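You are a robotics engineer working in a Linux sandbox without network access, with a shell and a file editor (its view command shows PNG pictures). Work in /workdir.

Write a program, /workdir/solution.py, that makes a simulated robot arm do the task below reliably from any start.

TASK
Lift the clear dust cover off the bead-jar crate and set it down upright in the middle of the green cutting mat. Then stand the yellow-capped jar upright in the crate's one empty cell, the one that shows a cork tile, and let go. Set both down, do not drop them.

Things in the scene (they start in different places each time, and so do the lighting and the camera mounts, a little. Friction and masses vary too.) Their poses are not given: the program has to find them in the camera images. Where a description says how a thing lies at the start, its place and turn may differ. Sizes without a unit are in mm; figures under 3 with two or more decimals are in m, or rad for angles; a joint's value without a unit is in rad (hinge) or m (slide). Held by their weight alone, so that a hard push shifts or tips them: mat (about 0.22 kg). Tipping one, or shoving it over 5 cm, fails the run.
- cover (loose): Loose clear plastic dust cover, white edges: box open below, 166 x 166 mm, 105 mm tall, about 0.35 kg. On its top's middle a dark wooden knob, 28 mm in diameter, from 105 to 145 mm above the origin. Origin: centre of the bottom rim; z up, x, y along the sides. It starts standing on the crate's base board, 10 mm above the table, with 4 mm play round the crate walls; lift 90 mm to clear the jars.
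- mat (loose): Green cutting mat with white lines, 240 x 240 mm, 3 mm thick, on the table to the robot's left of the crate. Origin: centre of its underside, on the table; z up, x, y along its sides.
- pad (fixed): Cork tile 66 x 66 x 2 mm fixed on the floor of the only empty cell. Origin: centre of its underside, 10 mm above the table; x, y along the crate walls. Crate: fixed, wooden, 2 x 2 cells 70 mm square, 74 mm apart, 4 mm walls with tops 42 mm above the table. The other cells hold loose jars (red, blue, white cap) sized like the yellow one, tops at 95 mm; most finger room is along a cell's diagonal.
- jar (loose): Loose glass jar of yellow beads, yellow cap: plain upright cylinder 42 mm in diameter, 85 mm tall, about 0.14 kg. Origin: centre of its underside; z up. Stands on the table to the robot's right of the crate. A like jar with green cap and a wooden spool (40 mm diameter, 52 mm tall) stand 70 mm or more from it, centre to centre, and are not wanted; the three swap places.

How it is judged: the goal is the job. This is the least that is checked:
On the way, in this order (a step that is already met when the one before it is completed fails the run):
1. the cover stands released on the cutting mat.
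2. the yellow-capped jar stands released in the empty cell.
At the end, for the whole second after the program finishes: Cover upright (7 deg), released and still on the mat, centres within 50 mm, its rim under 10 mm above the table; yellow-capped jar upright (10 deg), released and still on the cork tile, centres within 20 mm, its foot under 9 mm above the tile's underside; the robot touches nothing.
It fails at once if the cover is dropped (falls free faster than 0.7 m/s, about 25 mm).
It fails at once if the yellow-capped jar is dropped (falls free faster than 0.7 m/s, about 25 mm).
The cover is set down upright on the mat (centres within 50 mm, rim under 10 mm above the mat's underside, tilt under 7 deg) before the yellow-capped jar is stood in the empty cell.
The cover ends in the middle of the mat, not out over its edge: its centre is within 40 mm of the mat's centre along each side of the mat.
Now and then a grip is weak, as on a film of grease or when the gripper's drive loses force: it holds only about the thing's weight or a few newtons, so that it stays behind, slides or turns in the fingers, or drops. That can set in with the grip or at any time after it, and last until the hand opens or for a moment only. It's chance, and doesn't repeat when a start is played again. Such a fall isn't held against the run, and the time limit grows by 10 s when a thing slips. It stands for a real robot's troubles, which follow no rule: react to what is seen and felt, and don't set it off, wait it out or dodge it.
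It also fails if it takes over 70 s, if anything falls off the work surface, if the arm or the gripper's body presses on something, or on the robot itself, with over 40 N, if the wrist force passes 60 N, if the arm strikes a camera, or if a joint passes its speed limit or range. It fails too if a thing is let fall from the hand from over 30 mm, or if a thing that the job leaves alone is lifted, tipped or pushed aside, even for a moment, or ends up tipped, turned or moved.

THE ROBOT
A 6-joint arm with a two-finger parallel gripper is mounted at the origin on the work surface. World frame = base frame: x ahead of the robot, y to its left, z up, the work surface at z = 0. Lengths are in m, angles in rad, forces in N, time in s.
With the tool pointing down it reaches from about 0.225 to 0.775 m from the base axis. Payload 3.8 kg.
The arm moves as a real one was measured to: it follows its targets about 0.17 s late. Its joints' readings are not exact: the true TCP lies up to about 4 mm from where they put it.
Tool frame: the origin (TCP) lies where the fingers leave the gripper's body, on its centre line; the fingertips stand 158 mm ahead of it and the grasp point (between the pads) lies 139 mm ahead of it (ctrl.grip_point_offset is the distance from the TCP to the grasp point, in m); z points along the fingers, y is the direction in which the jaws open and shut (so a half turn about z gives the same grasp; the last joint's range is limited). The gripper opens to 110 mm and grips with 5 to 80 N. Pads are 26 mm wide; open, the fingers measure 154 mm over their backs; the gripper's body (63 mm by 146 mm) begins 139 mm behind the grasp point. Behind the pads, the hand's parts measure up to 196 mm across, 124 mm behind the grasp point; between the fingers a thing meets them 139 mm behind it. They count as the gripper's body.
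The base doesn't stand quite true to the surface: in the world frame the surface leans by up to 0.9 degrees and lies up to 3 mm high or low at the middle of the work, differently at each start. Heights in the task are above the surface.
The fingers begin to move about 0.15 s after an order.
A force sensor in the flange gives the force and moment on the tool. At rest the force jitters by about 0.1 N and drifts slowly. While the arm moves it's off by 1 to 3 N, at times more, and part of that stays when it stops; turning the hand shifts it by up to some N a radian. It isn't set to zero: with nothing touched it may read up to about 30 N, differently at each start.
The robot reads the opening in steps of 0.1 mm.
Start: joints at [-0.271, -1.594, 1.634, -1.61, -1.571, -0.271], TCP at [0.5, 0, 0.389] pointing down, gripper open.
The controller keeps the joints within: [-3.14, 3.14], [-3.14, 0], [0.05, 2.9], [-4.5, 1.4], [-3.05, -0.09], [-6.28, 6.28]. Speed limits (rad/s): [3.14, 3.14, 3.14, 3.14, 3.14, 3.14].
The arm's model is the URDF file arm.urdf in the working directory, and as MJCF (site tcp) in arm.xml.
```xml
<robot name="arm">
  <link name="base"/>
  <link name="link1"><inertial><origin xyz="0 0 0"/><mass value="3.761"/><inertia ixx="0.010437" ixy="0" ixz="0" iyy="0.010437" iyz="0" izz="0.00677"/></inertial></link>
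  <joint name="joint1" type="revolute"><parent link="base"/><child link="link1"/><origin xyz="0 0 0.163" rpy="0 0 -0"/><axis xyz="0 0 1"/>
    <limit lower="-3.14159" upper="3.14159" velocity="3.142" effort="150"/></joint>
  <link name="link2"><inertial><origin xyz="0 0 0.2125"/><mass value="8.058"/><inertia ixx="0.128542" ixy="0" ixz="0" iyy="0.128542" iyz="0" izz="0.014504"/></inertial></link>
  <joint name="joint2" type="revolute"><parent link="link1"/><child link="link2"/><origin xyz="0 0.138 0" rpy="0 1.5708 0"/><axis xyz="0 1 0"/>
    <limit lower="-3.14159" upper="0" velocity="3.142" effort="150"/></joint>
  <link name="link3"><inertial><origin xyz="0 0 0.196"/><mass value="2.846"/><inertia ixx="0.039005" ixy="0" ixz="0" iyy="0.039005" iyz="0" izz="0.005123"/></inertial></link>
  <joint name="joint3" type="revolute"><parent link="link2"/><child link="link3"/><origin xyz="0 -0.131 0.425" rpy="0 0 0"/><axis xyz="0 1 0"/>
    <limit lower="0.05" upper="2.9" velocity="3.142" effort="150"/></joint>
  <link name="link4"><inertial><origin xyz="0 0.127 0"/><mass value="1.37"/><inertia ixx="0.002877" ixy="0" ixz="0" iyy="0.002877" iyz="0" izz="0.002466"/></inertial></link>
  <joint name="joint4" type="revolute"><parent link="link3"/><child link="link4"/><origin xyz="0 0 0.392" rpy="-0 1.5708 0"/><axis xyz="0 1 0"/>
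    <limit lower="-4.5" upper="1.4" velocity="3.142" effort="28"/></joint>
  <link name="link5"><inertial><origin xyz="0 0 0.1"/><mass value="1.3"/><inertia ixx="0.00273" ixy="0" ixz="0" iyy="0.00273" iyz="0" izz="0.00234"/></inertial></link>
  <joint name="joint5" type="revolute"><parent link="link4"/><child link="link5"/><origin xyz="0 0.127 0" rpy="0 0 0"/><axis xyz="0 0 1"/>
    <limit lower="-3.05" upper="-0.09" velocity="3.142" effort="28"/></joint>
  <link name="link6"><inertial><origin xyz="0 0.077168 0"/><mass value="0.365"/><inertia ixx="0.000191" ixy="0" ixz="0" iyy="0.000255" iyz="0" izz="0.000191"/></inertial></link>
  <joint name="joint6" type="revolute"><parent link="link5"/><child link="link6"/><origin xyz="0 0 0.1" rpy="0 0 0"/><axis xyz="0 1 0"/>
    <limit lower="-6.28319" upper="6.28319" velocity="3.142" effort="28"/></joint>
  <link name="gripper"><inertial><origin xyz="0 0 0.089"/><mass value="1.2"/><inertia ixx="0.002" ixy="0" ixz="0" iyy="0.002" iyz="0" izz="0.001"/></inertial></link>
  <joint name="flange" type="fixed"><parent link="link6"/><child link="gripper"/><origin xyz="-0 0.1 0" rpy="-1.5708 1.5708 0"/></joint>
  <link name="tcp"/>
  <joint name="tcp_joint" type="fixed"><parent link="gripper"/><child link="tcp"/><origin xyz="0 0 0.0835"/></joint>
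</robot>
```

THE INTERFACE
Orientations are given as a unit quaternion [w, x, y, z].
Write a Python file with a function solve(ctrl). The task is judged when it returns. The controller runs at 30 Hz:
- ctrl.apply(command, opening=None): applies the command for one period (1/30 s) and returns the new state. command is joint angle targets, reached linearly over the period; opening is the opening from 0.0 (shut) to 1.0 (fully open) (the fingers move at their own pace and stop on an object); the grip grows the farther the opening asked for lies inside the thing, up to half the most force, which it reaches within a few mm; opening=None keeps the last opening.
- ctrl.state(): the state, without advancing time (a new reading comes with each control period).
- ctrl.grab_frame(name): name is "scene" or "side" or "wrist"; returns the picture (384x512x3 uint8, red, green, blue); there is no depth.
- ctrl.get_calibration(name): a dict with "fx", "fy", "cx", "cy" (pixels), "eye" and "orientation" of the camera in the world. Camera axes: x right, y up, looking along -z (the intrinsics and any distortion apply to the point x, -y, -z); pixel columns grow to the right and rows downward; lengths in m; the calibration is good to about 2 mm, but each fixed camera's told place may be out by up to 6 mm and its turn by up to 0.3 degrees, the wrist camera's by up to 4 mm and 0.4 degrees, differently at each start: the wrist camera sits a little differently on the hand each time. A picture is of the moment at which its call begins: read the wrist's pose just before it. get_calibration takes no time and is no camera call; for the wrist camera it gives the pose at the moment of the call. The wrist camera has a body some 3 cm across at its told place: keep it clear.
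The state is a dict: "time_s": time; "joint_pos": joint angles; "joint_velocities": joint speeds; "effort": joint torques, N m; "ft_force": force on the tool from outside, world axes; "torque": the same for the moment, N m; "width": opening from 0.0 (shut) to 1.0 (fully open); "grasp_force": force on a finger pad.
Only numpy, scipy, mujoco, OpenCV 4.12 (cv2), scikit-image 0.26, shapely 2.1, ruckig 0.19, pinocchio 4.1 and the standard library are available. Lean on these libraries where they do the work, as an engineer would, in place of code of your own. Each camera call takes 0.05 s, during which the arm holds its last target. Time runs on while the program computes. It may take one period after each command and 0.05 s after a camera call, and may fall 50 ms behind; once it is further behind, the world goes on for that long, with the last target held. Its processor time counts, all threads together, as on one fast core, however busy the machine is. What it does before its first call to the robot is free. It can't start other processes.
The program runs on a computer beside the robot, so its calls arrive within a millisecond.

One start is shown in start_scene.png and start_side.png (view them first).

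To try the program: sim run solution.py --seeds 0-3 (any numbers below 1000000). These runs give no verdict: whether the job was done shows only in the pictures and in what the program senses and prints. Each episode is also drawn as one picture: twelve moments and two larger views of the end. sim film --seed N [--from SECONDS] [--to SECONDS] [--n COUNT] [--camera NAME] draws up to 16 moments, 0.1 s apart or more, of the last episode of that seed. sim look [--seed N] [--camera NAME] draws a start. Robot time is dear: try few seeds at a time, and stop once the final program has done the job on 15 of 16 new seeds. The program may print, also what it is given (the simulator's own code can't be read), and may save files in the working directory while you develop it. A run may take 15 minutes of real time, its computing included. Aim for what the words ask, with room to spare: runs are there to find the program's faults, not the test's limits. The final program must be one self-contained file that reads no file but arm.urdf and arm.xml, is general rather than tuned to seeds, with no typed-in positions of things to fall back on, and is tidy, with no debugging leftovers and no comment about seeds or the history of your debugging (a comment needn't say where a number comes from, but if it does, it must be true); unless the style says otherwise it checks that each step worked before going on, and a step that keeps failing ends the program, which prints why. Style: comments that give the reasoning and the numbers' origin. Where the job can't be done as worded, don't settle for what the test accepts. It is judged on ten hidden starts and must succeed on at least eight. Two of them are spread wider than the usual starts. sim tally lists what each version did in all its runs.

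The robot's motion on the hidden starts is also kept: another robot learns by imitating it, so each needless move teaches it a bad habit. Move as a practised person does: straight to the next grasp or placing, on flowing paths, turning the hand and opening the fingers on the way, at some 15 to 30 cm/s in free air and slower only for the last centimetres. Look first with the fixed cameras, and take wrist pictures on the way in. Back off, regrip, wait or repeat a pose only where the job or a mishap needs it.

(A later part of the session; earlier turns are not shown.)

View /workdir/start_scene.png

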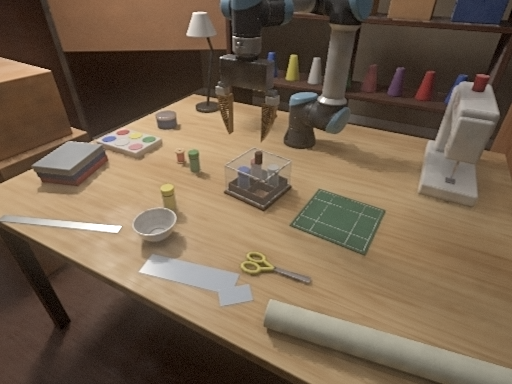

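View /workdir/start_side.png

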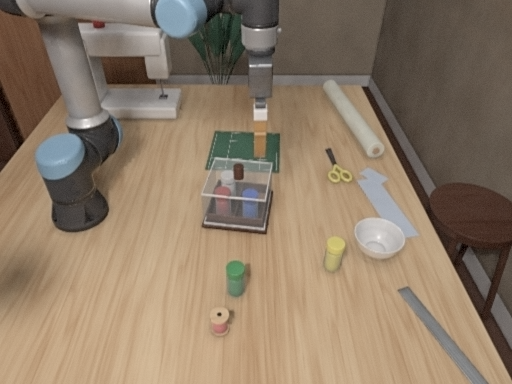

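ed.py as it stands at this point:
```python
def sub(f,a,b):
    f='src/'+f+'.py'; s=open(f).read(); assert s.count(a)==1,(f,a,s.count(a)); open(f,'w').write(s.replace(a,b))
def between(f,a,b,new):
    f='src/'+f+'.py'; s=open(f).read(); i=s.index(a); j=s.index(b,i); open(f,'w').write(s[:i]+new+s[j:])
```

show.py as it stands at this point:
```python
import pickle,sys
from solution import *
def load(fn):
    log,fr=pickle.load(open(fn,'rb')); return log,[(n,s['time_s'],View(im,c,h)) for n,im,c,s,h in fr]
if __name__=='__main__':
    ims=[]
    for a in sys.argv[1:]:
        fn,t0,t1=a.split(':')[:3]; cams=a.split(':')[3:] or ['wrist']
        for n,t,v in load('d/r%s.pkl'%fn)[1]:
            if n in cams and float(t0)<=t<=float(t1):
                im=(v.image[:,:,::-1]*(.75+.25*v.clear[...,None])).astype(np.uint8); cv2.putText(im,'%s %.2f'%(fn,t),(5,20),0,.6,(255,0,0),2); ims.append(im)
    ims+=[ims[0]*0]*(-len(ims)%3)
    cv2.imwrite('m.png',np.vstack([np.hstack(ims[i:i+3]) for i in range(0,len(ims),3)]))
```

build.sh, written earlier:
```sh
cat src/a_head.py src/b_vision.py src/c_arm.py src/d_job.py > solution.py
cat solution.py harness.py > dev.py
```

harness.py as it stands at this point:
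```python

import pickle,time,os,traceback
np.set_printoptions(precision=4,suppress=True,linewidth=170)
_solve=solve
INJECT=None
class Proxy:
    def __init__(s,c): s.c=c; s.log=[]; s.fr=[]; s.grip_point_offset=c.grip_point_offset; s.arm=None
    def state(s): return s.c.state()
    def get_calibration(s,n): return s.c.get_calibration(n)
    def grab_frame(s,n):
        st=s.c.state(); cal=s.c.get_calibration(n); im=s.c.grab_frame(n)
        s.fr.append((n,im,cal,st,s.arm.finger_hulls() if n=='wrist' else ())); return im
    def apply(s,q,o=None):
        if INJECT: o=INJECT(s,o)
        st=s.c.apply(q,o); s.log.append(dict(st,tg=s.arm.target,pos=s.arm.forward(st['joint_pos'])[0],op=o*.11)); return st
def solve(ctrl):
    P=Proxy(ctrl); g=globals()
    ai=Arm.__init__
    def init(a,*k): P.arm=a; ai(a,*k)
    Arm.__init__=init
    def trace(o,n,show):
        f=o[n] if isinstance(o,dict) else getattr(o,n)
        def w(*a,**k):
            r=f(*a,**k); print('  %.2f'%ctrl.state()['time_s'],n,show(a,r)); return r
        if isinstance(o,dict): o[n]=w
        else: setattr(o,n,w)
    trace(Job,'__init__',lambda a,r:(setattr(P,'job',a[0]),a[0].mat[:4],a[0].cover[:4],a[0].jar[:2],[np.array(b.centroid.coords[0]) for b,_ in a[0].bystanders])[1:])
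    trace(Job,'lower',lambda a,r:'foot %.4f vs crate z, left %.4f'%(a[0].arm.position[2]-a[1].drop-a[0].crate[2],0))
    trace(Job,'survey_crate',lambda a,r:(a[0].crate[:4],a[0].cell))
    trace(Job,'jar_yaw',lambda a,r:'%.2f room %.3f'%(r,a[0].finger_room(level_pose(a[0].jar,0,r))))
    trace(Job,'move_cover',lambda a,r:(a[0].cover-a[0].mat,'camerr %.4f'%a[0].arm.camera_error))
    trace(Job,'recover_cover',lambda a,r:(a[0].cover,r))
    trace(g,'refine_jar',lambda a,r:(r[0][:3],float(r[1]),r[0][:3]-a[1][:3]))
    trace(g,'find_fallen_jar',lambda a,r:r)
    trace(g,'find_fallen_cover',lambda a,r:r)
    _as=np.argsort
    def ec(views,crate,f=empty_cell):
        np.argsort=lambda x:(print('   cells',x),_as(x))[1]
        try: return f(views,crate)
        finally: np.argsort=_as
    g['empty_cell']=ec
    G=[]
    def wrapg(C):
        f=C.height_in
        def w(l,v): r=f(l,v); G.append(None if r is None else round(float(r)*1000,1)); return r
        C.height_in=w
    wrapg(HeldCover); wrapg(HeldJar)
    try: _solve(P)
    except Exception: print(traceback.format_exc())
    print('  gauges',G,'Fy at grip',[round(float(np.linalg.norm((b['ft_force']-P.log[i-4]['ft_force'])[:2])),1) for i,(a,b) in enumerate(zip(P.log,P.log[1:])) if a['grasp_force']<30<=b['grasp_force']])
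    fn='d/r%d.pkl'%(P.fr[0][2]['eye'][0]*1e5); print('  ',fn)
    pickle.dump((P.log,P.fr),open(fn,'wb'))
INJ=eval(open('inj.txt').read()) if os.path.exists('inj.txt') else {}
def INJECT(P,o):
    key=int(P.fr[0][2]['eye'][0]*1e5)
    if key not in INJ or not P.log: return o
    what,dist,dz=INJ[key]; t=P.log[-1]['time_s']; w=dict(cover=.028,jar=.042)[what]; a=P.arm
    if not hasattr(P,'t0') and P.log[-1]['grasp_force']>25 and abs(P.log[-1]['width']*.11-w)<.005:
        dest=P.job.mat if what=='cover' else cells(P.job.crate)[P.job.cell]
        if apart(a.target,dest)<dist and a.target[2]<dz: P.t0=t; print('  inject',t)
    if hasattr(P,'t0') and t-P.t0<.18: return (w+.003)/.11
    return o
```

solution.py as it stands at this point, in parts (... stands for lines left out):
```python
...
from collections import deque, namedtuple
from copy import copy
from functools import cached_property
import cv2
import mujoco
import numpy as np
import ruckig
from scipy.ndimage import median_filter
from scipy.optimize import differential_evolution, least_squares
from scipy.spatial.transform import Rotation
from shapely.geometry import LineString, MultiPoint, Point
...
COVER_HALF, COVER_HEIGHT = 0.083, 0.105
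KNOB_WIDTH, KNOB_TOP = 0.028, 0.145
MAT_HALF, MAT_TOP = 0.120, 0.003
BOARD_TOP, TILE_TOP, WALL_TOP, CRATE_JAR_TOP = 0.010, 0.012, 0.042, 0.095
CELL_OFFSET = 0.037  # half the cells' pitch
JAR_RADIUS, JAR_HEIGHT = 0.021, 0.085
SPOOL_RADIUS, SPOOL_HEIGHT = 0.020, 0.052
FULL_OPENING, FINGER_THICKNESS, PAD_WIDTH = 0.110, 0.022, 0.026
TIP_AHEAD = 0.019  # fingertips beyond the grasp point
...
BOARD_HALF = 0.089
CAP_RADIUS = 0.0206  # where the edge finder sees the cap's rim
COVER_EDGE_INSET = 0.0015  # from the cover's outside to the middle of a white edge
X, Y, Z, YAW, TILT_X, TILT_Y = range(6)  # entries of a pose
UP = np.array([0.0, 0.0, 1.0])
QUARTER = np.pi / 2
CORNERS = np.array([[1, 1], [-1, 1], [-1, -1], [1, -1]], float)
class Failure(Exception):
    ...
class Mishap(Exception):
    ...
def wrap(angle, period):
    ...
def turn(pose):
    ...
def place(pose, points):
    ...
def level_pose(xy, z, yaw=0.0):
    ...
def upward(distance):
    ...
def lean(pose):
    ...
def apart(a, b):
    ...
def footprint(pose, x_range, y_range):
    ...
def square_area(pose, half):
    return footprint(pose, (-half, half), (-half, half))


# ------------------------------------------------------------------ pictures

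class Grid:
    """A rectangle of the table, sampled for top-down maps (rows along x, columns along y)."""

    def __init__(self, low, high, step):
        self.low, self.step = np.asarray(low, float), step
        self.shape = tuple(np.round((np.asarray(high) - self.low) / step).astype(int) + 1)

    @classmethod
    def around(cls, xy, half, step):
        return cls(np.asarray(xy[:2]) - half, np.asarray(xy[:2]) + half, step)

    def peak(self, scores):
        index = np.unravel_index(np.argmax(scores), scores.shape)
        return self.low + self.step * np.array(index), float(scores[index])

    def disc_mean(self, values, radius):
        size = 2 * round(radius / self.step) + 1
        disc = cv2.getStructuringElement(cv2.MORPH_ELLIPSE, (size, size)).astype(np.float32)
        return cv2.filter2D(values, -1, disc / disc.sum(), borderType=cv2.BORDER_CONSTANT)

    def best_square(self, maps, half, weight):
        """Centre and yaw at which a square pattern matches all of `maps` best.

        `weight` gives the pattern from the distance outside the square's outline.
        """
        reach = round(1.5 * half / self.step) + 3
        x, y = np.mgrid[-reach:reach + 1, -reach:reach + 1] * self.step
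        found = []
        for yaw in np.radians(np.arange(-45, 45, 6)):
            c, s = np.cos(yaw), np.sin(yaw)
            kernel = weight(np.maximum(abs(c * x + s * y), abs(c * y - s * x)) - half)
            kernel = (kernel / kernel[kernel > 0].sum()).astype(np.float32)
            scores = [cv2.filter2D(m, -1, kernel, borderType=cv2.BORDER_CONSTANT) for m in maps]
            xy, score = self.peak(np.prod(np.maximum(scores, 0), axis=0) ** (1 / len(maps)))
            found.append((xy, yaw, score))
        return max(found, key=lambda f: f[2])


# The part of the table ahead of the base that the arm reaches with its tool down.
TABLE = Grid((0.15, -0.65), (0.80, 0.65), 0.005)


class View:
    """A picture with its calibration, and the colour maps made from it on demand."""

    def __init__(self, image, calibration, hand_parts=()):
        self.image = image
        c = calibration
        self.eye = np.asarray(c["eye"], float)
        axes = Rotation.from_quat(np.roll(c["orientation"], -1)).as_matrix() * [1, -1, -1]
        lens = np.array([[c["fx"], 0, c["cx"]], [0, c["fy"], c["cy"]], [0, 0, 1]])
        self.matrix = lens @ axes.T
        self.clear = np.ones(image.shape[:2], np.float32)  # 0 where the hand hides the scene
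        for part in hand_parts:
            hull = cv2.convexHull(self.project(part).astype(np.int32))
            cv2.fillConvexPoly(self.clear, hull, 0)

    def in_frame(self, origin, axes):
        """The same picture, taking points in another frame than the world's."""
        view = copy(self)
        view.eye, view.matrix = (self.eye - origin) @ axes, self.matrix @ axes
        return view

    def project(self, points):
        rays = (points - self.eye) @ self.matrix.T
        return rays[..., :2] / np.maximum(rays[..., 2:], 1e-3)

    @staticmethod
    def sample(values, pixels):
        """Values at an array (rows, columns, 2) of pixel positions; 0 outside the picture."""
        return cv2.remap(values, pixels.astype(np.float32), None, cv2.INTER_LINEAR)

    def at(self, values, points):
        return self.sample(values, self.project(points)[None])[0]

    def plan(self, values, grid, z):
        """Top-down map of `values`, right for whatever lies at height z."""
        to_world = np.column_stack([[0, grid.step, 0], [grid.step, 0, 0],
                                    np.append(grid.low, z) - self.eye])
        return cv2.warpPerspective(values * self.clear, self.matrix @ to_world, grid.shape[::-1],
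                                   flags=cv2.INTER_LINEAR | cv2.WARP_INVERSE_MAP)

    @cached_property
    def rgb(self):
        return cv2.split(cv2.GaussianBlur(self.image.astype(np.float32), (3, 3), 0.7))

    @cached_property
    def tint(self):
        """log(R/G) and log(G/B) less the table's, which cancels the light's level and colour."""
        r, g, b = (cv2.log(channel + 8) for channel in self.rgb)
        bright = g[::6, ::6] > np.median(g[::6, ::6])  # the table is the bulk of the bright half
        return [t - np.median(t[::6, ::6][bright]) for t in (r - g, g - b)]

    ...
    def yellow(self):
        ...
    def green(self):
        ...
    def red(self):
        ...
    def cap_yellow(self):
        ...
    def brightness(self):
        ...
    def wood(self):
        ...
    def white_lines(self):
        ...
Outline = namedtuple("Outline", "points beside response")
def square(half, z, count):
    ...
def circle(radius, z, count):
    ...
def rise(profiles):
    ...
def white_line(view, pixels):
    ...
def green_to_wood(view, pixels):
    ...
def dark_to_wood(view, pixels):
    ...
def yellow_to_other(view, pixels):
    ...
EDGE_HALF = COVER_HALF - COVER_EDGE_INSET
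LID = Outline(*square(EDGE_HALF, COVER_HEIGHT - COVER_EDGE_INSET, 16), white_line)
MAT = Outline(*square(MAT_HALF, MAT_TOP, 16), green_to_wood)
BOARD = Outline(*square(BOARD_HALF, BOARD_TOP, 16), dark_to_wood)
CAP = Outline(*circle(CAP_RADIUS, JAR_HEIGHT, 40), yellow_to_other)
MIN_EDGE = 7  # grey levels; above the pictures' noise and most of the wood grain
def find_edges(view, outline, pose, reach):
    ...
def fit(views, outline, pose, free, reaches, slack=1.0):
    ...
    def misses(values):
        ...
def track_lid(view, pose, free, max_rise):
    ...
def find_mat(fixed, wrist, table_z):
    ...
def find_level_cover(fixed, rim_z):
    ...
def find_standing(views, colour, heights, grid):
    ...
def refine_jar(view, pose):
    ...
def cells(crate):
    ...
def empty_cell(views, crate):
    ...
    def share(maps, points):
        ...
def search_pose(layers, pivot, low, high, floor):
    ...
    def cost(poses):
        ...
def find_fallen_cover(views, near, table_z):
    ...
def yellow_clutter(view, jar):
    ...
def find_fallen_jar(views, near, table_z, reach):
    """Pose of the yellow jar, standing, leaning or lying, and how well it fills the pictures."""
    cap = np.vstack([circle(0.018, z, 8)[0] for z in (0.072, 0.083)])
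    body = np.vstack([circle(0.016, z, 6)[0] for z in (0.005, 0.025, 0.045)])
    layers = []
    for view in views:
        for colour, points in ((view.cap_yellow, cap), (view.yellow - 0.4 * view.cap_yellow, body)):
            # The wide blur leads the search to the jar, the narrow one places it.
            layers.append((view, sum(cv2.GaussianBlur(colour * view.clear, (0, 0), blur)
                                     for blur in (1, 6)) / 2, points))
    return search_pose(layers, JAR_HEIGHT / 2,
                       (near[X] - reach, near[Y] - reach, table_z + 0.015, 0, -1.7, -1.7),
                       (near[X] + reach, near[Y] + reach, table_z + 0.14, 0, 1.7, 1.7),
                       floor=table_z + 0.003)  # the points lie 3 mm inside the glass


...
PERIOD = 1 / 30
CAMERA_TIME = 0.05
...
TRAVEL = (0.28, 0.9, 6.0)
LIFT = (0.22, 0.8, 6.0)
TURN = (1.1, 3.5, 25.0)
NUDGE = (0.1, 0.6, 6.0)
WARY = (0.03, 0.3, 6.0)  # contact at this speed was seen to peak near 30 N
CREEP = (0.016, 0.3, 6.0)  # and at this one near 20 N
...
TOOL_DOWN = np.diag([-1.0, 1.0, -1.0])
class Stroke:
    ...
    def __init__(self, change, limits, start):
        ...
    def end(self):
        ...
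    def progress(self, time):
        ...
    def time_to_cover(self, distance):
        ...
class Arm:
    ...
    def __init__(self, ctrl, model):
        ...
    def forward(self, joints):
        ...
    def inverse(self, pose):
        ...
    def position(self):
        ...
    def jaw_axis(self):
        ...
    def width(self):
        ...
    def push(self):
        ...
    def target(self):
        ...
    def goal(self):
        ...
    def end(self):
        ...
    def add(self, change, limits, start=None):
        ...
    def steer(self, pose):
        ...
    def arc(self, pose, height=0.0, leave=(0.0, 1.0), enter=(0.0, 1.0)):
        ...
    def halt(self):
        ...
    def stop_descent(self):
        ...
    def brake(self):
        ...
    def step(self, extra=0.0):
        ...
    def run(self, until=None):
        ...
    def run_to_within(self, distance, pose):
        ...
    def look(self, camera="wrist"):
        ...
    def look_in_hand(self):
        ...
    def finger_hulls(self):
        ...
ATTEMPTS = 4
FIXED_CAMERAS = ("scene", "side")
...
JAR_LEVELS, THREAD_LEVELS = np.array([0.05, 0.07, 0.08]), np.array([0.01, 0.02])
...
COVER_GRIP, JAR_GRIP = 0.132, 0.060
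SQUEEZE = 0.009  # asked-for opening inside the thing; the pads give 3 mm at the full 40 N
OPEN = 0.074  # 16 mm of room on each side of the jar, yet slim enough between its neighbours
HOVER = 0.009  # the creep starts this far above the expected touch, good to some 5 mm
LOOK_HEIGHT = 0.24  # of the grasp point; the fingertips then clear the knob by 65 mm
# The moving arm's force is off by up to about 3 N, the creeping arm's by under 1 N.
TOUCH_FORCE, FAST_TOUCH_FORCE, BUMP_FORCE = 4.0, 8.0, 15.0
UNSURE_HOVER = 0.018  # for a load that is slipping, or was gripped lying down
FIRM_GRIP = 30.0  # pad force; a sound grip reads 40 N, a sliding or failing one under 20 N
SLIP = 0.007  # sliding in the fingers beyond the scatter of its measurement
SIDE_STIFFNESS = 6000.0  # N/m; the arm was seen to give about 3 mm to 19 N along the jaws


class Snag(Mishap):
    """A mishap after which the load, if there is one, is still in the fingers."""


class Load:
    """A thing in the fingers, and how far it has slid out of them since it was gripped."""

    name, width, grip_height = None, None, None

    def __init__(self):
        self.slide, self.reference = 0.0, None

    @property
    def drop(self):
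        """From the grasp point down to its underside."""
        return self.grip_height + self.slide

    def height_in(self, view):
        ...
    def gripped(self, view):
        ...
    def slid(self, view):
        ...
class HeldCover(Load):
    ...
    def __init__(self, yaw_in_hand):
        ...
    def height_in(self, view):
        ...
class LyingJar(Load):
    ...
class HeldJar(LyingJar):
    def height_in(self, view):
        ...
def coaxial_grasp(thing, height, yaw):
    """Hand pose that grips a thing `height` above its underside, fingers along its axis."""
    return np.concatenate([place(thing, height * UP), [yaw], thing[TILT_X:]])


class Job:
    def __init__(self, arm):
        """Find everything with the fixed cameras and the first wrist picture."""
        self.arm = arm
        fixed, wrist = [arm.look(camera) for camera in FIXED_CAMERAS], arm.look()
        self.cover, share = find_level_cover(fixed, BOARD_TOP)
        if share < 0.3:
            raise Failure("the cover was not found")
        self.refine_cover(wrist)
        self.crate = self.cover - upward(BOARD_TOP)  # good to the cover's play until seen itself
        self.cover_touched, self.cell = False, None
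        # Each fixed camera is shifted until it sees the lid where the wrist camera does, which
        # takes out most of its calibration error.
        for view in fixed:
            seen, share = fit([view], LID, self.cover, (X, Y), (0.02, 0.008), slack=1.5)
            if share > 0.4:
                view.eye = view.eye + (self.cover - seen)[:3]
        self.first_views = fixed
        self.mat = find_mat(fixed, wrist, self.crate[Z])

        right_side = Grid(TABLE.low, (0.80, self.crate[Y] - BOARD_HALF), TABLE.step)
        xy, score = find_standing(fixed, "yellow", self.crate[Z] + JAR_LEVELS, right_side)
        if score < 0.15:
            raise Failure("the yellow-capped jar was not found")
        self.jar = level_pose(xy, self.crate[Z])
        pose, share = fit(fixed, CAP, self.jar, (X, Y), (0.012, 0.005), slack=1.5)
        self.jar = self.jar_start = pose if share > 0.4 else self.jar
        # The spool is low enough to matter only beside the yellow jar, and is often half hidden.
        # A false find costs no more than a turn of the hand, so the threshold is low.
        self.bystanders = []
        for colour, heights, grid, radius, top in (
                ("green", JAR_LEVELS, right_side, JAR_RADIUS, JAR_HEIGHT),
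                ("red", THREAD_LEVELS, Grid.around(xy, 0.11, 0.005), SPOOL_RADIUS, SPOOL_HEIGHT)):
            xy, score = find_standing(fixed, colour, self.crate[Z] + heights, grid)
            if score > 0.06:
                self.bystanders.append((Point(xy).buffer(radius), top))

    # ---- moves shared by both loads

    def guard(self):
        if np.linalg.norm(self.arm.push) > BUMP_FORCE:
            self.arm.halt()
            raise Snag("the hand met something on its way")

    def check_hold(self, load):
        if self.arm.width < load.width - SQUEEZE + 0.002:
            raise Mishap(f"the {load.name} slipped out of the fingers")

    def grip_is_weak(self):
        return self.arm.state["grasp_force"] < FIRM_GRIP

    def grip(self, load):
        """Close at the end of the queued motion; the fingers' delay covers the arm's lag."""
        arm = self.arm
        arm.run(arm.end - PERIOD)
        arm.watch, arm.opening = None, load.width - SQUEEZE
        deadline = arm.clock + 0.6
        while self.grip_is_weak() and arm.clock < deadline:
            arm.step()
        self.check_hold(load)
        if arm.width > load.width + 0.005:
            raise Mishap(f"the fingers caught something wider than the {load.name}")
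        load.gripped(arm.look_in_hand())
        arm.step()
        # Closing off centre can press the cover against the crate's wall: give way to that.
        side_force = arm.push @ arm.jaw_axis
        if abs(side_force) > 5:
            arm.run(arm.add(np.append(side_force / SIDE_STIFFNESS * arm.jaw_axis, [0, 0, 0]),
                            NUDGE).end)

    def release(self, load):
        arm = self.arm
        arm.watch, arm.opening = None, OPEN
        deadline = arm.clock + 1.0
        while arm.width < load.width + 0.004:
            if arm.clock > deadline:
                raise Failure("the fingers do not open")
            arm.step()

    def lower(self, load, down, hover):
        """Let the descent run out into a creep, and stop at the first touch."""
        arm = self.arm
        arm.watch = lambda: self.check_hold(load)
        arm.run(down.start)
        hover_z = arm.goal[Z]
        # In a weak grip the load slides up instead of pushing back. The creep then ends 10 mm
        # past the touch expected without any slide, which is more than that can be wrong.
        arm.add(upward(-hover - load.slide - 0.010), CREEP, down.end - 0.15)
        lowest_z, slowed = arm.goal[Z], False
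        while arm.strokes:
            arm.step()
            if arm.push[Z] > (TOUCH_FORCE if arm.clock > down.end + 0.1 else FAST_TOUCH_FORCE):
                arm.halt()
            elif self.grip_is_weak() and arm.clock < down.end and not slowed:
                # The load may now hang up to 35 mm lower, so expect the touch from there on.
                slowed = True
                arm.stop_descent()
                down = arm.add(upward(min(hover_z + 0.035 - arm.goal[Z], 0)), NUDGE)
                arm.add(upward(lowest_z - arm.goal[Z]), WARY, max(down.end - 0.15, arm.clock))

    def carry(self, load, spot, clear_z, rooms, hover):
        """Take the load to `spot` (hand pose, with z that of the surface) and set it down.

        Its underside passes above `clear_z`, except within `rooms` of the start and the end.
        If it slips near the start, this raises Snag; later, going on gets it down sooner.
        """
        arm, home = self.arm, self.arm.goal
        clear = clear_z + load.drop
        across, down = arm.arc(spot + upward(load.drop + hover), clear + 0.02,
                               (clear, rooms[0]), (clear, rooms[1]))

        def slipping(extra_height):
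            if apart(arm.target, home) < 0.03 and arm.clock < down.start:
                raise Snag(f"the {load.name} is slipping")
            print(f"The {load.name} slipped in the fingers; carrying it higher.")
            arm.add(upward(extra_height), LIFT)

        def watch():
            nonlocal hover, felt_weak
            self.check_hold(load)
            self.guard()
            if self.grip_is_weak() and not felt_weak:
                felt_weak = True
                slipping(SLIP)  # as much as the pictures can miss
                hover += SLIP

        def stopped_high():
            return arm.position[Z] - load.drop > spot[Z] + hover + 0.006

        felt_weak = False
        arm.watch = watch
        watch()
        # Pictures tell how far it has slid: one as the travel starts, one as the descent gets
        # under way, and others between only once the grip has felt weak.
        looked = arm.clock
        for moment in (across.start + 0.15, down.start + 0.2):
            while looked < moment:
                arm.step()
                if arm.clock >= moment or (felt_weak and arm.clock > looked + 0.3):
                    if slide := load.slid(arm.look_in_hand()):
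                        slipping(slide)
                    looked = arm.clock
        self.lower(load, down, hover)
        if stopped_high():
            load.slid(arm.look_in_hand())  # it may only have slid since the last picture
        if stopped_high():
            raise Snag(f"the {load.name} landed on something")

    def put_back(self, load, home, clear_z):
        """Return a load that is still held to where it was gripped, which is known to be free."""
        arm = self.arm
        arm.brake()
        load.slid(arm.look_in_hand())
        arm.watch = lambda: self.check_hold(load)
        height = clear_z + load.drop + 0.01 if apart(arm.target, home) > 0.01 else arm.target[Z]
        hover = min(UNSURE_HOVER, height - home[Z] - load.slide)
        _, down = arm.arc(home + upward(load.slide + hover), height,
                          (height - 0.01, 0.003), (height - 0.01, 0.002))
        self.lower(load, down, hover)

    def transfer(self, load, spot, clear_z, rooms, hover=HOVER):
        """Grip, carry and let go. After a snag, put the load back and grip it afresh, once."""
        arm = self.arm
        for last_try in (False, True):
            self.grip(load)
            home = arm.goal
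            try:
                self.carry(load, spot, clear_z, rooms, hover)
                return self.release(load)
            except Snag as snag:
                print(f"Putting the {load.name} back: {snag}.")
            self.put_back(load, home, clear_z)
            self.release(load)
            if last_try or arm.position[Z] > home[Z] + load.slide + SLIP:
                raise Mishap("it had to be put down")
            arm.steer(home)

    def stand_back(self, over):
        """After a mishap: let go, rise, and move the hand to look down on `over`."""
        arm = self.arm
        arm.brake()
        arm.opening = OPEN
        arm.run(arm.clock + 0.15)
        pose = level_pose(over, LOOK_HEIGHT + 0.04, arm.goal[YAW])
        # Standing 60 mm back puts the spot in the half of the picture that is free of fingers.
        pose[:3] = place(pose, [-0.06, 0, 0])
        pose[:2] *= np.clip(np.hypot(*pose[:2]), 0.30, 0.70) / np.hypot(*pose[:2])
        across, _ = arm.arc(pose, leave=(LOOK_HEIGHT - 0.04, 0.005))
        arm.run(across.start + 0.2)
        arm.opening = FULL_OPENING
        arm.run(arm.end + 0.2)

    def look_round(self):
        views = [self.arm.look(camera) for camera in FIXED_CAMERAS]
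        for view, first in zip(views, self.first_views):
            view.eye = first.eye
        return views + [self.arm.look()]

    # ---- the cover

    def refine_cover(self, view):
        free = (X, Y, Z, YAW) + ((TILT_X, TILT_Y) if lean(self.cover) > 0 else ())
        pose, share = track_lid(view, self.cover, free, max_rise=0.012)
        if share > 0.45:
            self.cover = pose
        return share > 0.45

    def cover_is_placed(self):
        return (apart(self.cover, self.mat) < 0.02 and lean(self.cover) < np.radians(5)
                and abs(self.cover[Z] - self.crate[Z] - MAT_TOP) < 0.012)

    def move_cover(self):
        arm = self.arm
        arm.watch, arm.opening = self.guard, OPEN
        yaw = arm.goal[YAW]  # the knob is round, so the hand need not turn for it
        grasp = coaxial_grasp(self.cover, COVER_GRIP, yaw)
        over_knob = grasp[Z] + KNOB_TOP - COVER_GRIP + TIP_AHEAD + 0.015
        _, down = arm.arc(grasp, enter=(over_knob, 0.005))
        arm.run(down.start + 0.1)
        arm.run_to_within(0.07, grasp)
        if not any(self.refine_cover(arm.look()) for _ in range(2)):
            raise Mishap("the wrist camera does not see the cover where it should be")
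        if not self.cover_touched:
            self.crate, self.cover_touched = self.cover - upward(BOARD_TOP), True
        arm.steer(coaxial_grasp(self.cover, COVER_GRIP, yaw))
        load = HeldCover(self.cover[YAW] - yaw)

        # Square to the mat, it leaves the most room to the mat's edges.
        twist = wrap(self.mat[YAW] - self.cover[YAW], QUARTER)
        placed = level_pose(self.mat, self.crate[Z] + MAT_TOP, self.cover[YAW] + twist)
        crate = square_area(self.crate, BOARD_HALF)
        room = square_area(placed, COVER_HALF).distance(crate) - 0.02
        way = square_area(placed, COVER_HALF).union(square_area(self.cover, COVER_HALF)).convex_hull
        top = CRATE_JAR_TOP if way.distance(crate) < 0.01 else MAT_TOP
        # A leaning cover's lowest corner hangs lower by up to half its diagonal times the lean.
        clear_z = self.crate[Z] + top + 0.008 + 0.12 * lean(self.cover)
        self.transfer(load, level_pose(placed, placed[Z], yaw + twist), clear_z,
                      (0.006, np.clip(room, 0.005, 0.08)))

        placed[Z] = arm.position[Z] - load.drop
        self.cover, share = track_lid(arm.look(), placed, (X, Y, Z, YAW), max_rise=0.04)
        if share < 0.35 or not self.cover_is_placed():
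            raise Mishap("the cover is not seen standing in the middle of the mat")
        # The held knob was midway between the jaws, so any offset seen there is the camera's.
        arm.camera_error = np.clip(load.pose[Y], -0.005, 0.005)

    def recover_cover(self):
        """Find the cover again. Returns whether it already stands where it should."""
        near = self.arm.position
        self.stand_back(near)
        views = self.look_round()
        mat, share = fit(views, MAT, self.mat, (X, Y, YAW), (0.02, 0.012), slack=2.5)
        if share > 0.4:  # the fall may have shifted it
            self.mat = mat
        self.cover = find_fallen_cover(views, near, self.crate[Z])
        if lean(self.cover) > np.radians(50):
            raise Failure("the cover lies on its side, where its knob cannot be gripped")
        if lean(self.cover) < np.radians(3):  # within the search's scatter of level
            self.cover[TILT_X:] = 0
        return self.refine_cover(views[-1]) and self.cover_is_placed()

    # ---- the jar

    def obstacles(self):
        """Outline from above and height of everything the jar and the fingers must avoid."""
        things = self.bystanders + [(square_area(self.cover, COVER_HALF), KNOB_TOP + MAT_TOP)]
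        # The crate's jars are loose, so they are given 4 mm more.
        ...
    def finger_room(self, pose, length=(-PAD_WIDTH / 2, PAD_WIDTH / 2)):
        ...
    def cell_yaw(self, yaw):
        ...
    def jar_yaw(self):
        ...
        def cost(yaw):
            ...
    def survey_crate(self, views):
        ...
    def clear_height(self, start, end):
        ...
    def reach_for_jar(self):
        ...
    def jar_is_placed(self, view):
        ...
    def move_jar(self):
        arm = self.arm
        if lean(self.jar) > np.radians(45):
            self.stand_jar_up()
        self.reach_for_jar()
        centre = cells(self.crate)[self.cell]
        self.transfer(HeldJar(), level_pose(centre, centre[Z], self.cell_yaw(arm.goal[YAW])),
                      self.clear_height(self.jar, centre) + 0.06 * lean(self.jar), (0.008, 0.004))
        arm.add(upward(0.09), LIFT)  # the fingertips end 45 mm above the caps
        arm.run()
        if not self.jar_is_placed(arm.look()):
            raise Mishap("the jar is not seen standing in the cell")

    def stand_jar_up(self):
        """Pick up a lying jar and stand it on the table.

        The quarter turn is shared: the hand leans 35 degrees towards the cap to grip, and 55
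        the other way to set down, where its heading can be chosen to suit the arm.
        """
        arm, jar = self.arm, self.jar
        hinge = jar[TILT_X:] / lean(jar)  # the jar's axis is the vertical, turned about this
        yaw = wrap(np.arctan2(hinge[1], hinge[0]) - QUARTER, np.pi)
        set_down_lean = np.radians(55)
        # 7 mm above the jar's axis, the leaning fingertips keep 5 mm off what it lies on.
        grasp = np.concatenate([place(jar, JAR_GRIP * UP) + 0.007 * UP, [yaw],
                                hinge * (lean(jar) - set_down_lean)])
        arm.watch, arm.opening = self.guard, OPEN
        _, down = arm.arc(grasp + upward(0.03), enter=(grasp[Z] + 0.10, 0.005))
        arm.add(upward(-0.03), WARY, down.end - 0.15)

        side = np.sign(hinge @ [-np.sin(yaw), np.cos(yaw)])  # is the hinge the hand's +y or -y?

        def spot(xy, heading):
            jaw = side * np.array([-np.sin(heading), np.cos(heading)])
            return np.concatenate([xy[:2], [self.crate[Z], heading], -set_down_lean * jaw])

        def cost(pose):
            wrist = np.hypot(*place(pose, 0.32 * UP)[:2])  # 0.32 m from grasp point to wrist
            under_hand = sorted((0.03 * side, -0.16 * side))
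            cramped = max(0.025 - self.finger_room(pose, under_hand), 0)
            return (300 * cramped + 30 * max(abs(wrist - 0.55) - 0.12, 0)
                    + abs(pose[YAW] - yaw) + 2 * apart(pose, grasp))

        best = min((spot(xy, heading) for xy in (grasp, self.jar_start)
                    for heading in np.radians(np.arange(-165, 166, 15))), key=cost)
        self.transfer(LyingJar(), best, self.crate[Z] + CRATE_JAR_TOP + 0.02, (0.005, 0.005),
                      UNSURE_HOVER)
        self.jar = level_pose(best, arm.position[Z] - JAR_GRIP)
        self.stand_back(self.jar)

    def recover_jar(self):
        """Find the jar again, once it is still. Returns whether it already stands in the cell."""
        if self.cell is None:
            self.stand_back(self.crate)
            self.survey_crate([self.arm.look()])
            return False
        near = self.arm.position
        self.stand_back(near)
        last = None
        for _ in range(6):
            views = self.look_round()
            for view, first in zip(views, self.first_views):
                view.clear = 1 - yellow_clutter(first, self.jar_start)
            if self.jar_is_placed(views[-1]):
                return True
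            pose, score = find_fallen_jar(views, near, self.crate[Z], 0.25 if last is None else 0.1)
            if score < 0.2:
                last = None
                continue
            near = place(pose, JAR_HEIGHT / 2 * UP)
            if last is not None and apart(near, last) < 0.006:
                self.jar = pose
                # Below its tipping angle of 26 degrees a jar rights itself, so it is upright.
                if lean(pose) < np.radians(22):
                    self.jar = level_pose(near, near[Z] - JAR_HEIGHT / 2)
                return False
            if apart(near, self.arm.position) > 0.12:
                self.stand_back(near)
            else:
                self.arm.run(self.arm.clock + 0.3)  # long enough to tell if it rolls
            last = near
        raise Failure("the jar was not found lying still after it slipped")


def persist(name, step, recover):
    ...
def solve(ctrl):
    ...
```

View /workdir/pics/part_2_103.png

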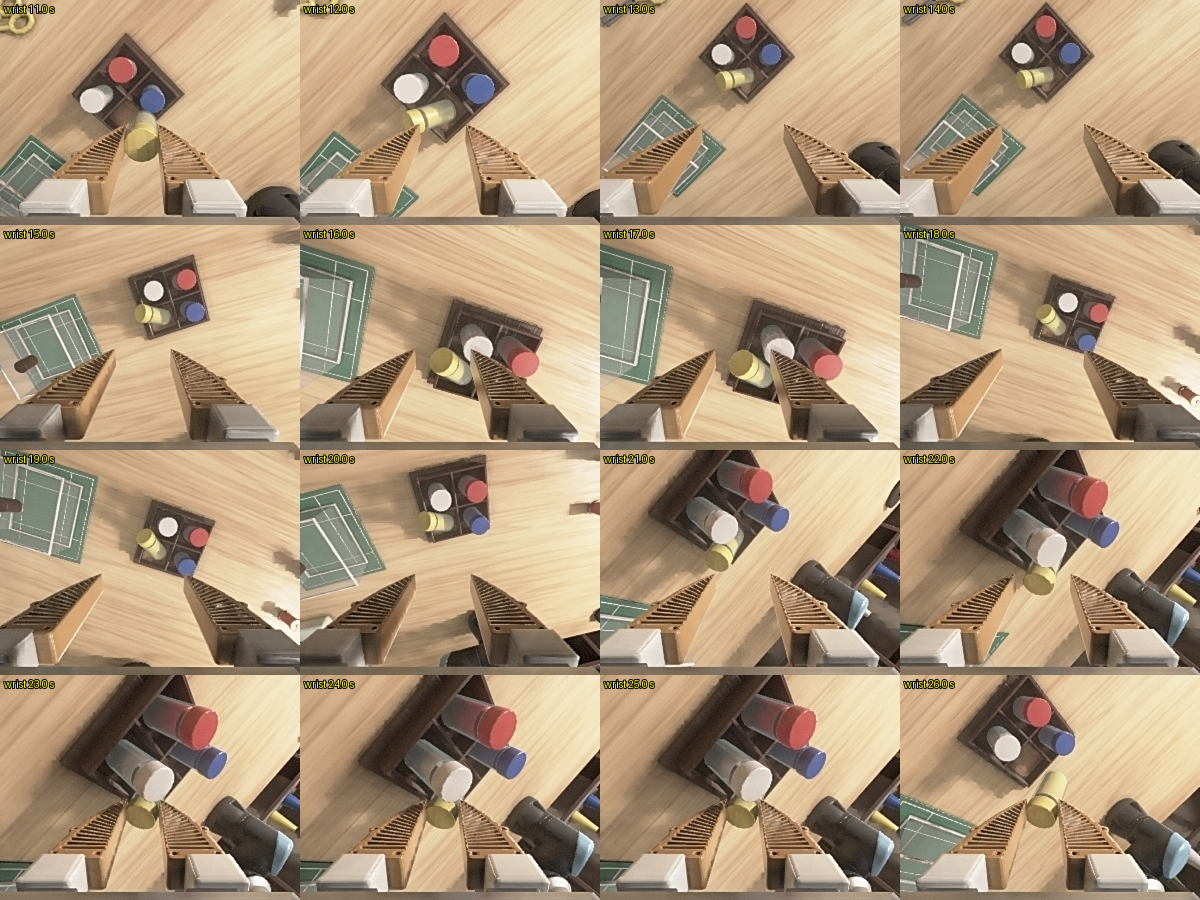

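```bash
cd /workdir; python - <<'E'
from ed import *
j='d_job'; v='b_vision'
between(v,'''    @cached_property
    def cap_yellow''','''    @cached_property
    def brightness''','')
sub(v,'''        for colour, points in ((view.cap_yellow, cap), (view.yellow - 0.4 * view.cap_yellow, body)):
''','''        # The cap goes where the yellow is deepest; for the paler beads any yellow will do.
        deep, pale = view.yellow * np.clip(view.tint[1] / 0.25, 0, 1), np.minimum(view.yellow, 0.4)
        for colour, points in ((deep, cap), (pale, body)):
''')
sub(j,"UNSURE_HOVER = 0.018  # for a load that is slipping, or was gripped lying down\n","")
sub(j,'''    def __init__(self):
        self.slide, self.reference = 0.0, None
''','''    def __init__(self, unsure=False):
        self.slide, self.reference = 0.0, None
        self.unsure = unsure  # its place in the fingers is in doubt, so it is lowered warily
''')
sub(j,'def lower(self, load, down, hover):','def lower(self, load, down):')
sub(j,'upward(-hover - load.slide','upward(-HOVER - load.slide')
sub(j,'elif self.grip_is_weak() and arm.clock < down.end and not slowed:\n                # The load may now hang','elif (load.unsure or self.grip_is_weak()) and arm.clock < down.end and not slowed:\n                # The load may hang')
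sub(j,'clear_z, rooms, hover):','clear_z, rooms):')
sub(j,'upward(load.drop + hover)','upward(load.drop + HOVER)')
between(j,'        def slipping','        # Pictures tell','''        def slipping():
            if apart(arm.target, home) < 0.03 and arm.clock < down.start:
                raise Snag(f"the {load.name} is slipping")
            load.unsure = True

        def watch():
            self.check_hold(load)
            self.guard()
            if self.grip_is_weak():
                slipping()

        def stopped_high():
            return arm.position[Z] - load.drop > spot[Z] + 2 * HOVER

        arm.watch = watch
        watch()
''')
sub(j,'only once the grip has felt weak','only for a load in doubt')
sub(j,'(felt_weak and arm','(load.unsure and arm')
sub(j,'''                        slipping(slide)
''','''                        slipping()
                        print(f"The {load.name} slid {1000 * slide:.0f} mm; carrying it higher.")
                        arm.add(upward(slide), LIFT)
''')
sub(j,'        self.lower(load, down, hover)\n        if stop','        self.lower(load, down)\n        if stop')
between(j,'        hover = min(UNSURE','    def transfer','''        _, down = arm.arc(home + upward(load.slide + HOVER), height,
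                          (height - 0.01, 0.003), (height - 0.01, 0.002))
        was_unsure, load.unsure = load.unsure, True
        self.lower(load, down)
        load.unsure = was_unsure

''')
sub(j,'clear_z, rooms, hover=HOVER):','clear_z, rooms):')
sub(j,'self.carry(load, spot, clear_z, rooms, hover)','self.carry(load, spot, clear_z, rooms)')
sub(j,'''self.transfer(LyingJar(), best, self.crate[Z] + CRATE_JAR_TOP + 0.02, (0.005, 0.005),
                      UNSURE_HOVER)''','''self.transfer(LyingJar(unsure=True), best, self.crate[Z] + CRATE_JAR_TOP + 0.02,
                      (0.005, 0.005))''')
sub(j,'self.transfer(HeldJar(), level_pose(centre, centre[Z], self.cell_yaw(arm.goal[YAW])),\n','self.transfer(HeldJar(unsure=lean(self.jar) > 0),\n                      level_pose(centre, centre[Z], self.cell_yaw(arm.goal[YAW])),\n')
between(j,'        near = self.arm.position\n        self.stand_back(near)\n        views = self','    # ---- the jar','''        near = self.arm.position
        for _ in range(2):
            self.stand_back(near)
            views = self.look_round()
            mat, share = fit(views, MAT, self.mat, (X, Y, YAW), (0.02, 0.012), slack=2.5)
            if share > 0.4:  # the fall may have shifted it
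                self.mat = mat
            near = self.cover = find_fallen_cover(views, near, self.crate[Z])
            if lean(self.cover) < np.radians(3):  # within the search's scatter of level
                self.cover[TILT_X:] = 0
            if self.refine_cover(views[-1]):
                return self.cover_is_placed()
        raise Failure("the cover was not found knob up after it slipped")

''')
sub(j,'the jar was not found lying still after it slipped','the jar was not found at rest nearby after it slipped')
s=open('harness.py').read()
s=s.replace("        if INJECT: o=INJECT(s,o)\n","        if INJECT: o=INJECT(s,o)\n        if len(s.fr)>getattr(s,'n',0) and s.fr[-1][0]=='wrist' and len(s.fr)>4 and s.fr[-2][0]=='side': s.n=len(s.fr); pickle.dump(([],s.fr[:3]+s.fr[-3:]),open('d/x%d_%d.pkl'%(s.fr[0][2]['eye'][0]*1e5,s.n),'wb'))\n")
open('harness.py','w').write(s)
E
sh build.sh; cat > t8.py <<'E'
from show import *
import sys
np.set_printoptions(precision=3,suppress=True,linewidth=150)
ims=[]
for k,near,tz in eval(sys.argv[1]):
    log,fr=load('d/%s.pkl'%k); F=[f[2] for f in fr[:3]]
    c,_=find_level_cover(F[:2],.01); c,_=track_lid(F[2],c,(0,1,2,3),.012)
    for v in F[:2]:
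        seen,s=fit([v],LID,c,(0,1),(.02,.008),1.5)
        if s>.4: v.eye=v.eye+(c-seen)[:3]
    js=level_pose(find_standing(F[:2],'yellow',JAR_LEVELS,TABLE)[0],0)
    i=[i for i,f in enumerate(fr) if f[0]=='scene' and i>0][tz]; V=[f[2] for f in fr[i:i+3]]
    for v,f in zip(V[:2],F): v.eye=f.eye; v.clear=1-yellow_clutter(f,js)
    p,s=find_fallen_jar(V,np.array(near),c[2]-.01,.25); print(k,p,s)
    row=[]
    for v in V:
        im=cv2.resize(v.image[:,:,::-1],None,fx=4,fy=4,interpolation=cv2.INTER_CUBIC)
        for z,col in ((0,(255,0,0)),(.085,(0,0,255))): cv2.polylines(im,[np.int32(v.project(place(p,circle(.021,z,20)[0]))*4+1.5)],1,col)
        x,y=np.int32(v.project(place(p,.04*UP))*4); im=cv2.copyMakeBorder(im,160,160,160,160,0); row.append(im[max(y,0):max(y,0)+320,max(x,0):max(x,0)+320])
    ims.append(np.hstack(row))
cv2.imwrite('m.png',np.vstack(ims))
E
echo "{126871:('jar',.02,.15),131091:('jar',.015,.15)}" > inj.txt; sim run dev.py --seeds 100,103 | grep -v -e cells -e __init__ -e jar_yaw -e survey; ls d/x*; python t8.py "[('r126145',(.5,-.2),0),('r129663',(.5,0),1),('r129663',(.6,-.2),2),('r127469',(.4,-.1),1)]"
```

View /workdir/m.png

```text
seed 100: ran (33.45 s, 0.37 s of it while the program computed)
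  peaks (forces smoothed over 0.04 s; joint_speed as a share of its limit): {'wrist_N': 23.15, 'joint_speed': 0.35}
  printed:
      4.58 lower foot 0.0030 vs crate z, left 0.0000
      4.83 move_cover (array([ 0.0006, -0.0008,  0.0022, -0.0027,  0.    ,  0.    ]), 'camerr -0.0005')
      7.88 refine_jar (array([ 0.5043, -0.3793,  0.0031]), 0.875, array([ 0.0043, -0.001 ,  0.0023]))
      inject 11.0583
    While moving the jar: the jar slipped out of the fingers.
      13.34 refine_jar (array([ 0.5258,  0.0493, -0.0096]), 0.4, array([ 0.0227,  0.0325, -0.022 ]))
      13.49 find_fallen_jar (array([ 0.483 ,  0.0171,  0.0134,  0.    , -0.6311,  0.665 ]), np.float64(0.29641127958893776))
      13.97 refine_jar (array([ 0.526 ,  0.0498, -0.0141]), 0.45, array([ 0.023 ,  0.033 , -0.0266]))
      14.10 find_fallen_jar (array([ 0.4827,  0.0174,  0.0136,  0.    , -0.6384,  0.6802]), np.float64(0.297508184487621))
      22.80 lower foot -0.0000 vs crate z, left 0.0000
      26.35 refine_jar (array([ 0.4981, -0.395 ,  0.0038]), 1.0, array([-0.0019, -0.0167,  0.004 ]))
      31.07 lower foot 0.0130 vs crate z, left 0.0000
      32.15 refine_jar (array([0.5037, 0.0165, 0.0214]), 0.875, array([ 0.0007, -0.0002,  0.009 ]))
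    Done: the cover is on the mat and the jar stands in the cell.
      gauges [-132.9, -133.0, -133.1, 32.0, 29.0, 29.0, 29.0, 29.0, 28.0] Fy at grip [0.4, 1.1, 8.1, 1.5]
       d/r131091.pkl
seed 103: ran (33.77 s, 0.33 s of it while the program computed)
  peaks (forces smoothed over 0.04 s; joint_speed as a share of its limit): {'wrist_N': 24.86, 'joint_speed': 0.36}
  printed:
      4.67 lower foot 0.0033 vs crate z, left 0.0000
      4.92 move_cover (array([ 0.0009, -0.0026,  0.0023, -0.0017,  0.    ,  0.    ]), 'camerr -0.0029')
      8.00 refine_jar (array([ 0.3905, -0.2538,  0.0012]), 0.95, array([0.0044, 0.0079, 0.0022]))
      inject 11.15
    While moving the jar: the jar slipped out of the fingers.
      13.47 refine_jar (array([ 0.4755,  0.1576, -0.0133]), 0.75, array([ 0.0309,  0.0407, -0.0232]))
      13.59 find_fallen_jar (array([ 0.4266,  0.1264,  0.0175,  0.    , -0.4783,  0.7364]), np.float64(0.3005965401728948))
      14.07 refine_jar (array([ 0.4754,  0.1574, -0.0128]), 0.75, array([ 0.0307,  0.0405, -0.0226]))
      14.19 find_fallen_jar (array([ 0.4261,  0.1262,  0.0185,  0.    , -0.4897,  0.7493]), np.float64(0.30022957051793736))
      23.43 lower foot -0.0003 vs crate z, left 0.0000
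      27.01 refine_jar (array([ 0.383 , -0.2461,  0.0033]), 1.0, array([-0.0031,  0.0156,  0.0061]))
      31.39 lower foot 0.0154 vs crate z, left 0.0000
      32.48 refine_jar (array([0.4436, 0.1152, 0.0184]), 0.8, array([-0.001 , -0.0016,  0.0086]))
    Done: the cover is on the mat and the jar stands in the cell.
      gauges [-131.7, -132.0, -132.3, 22.0, 22.0, 21.0, 24.0, 23.0, 24.0] Fy at grip [1.5, 0.8, 2.9, 0.5]
       d/r126871.pkl
seed 100 drawn, picture: /workdir/pics/film_42_100.png
seed 103 drawn, picture: /workdir/pics/film_42_103.png
2 run
d/x126871_17.pkl
d/x126871_20.pkl
d/x131091_17.pkl
d/x131091_20.pkl
r126145 [ 0.496 -0.244  0.004  0.    -0.142  0.202] 0.3493071024616559
r129663 [ 0.532 -0.033  0.018  0.     1.004  1.164] 0.3353155081470807
r129663 [ 0.591 -0.177 -0.003  0.     0.006 -0.003] 0.41047924508651096
r127469 [ 0.395 -0.177  0.003  0.    -0.002 -0.015] 0.4794063518444697
```

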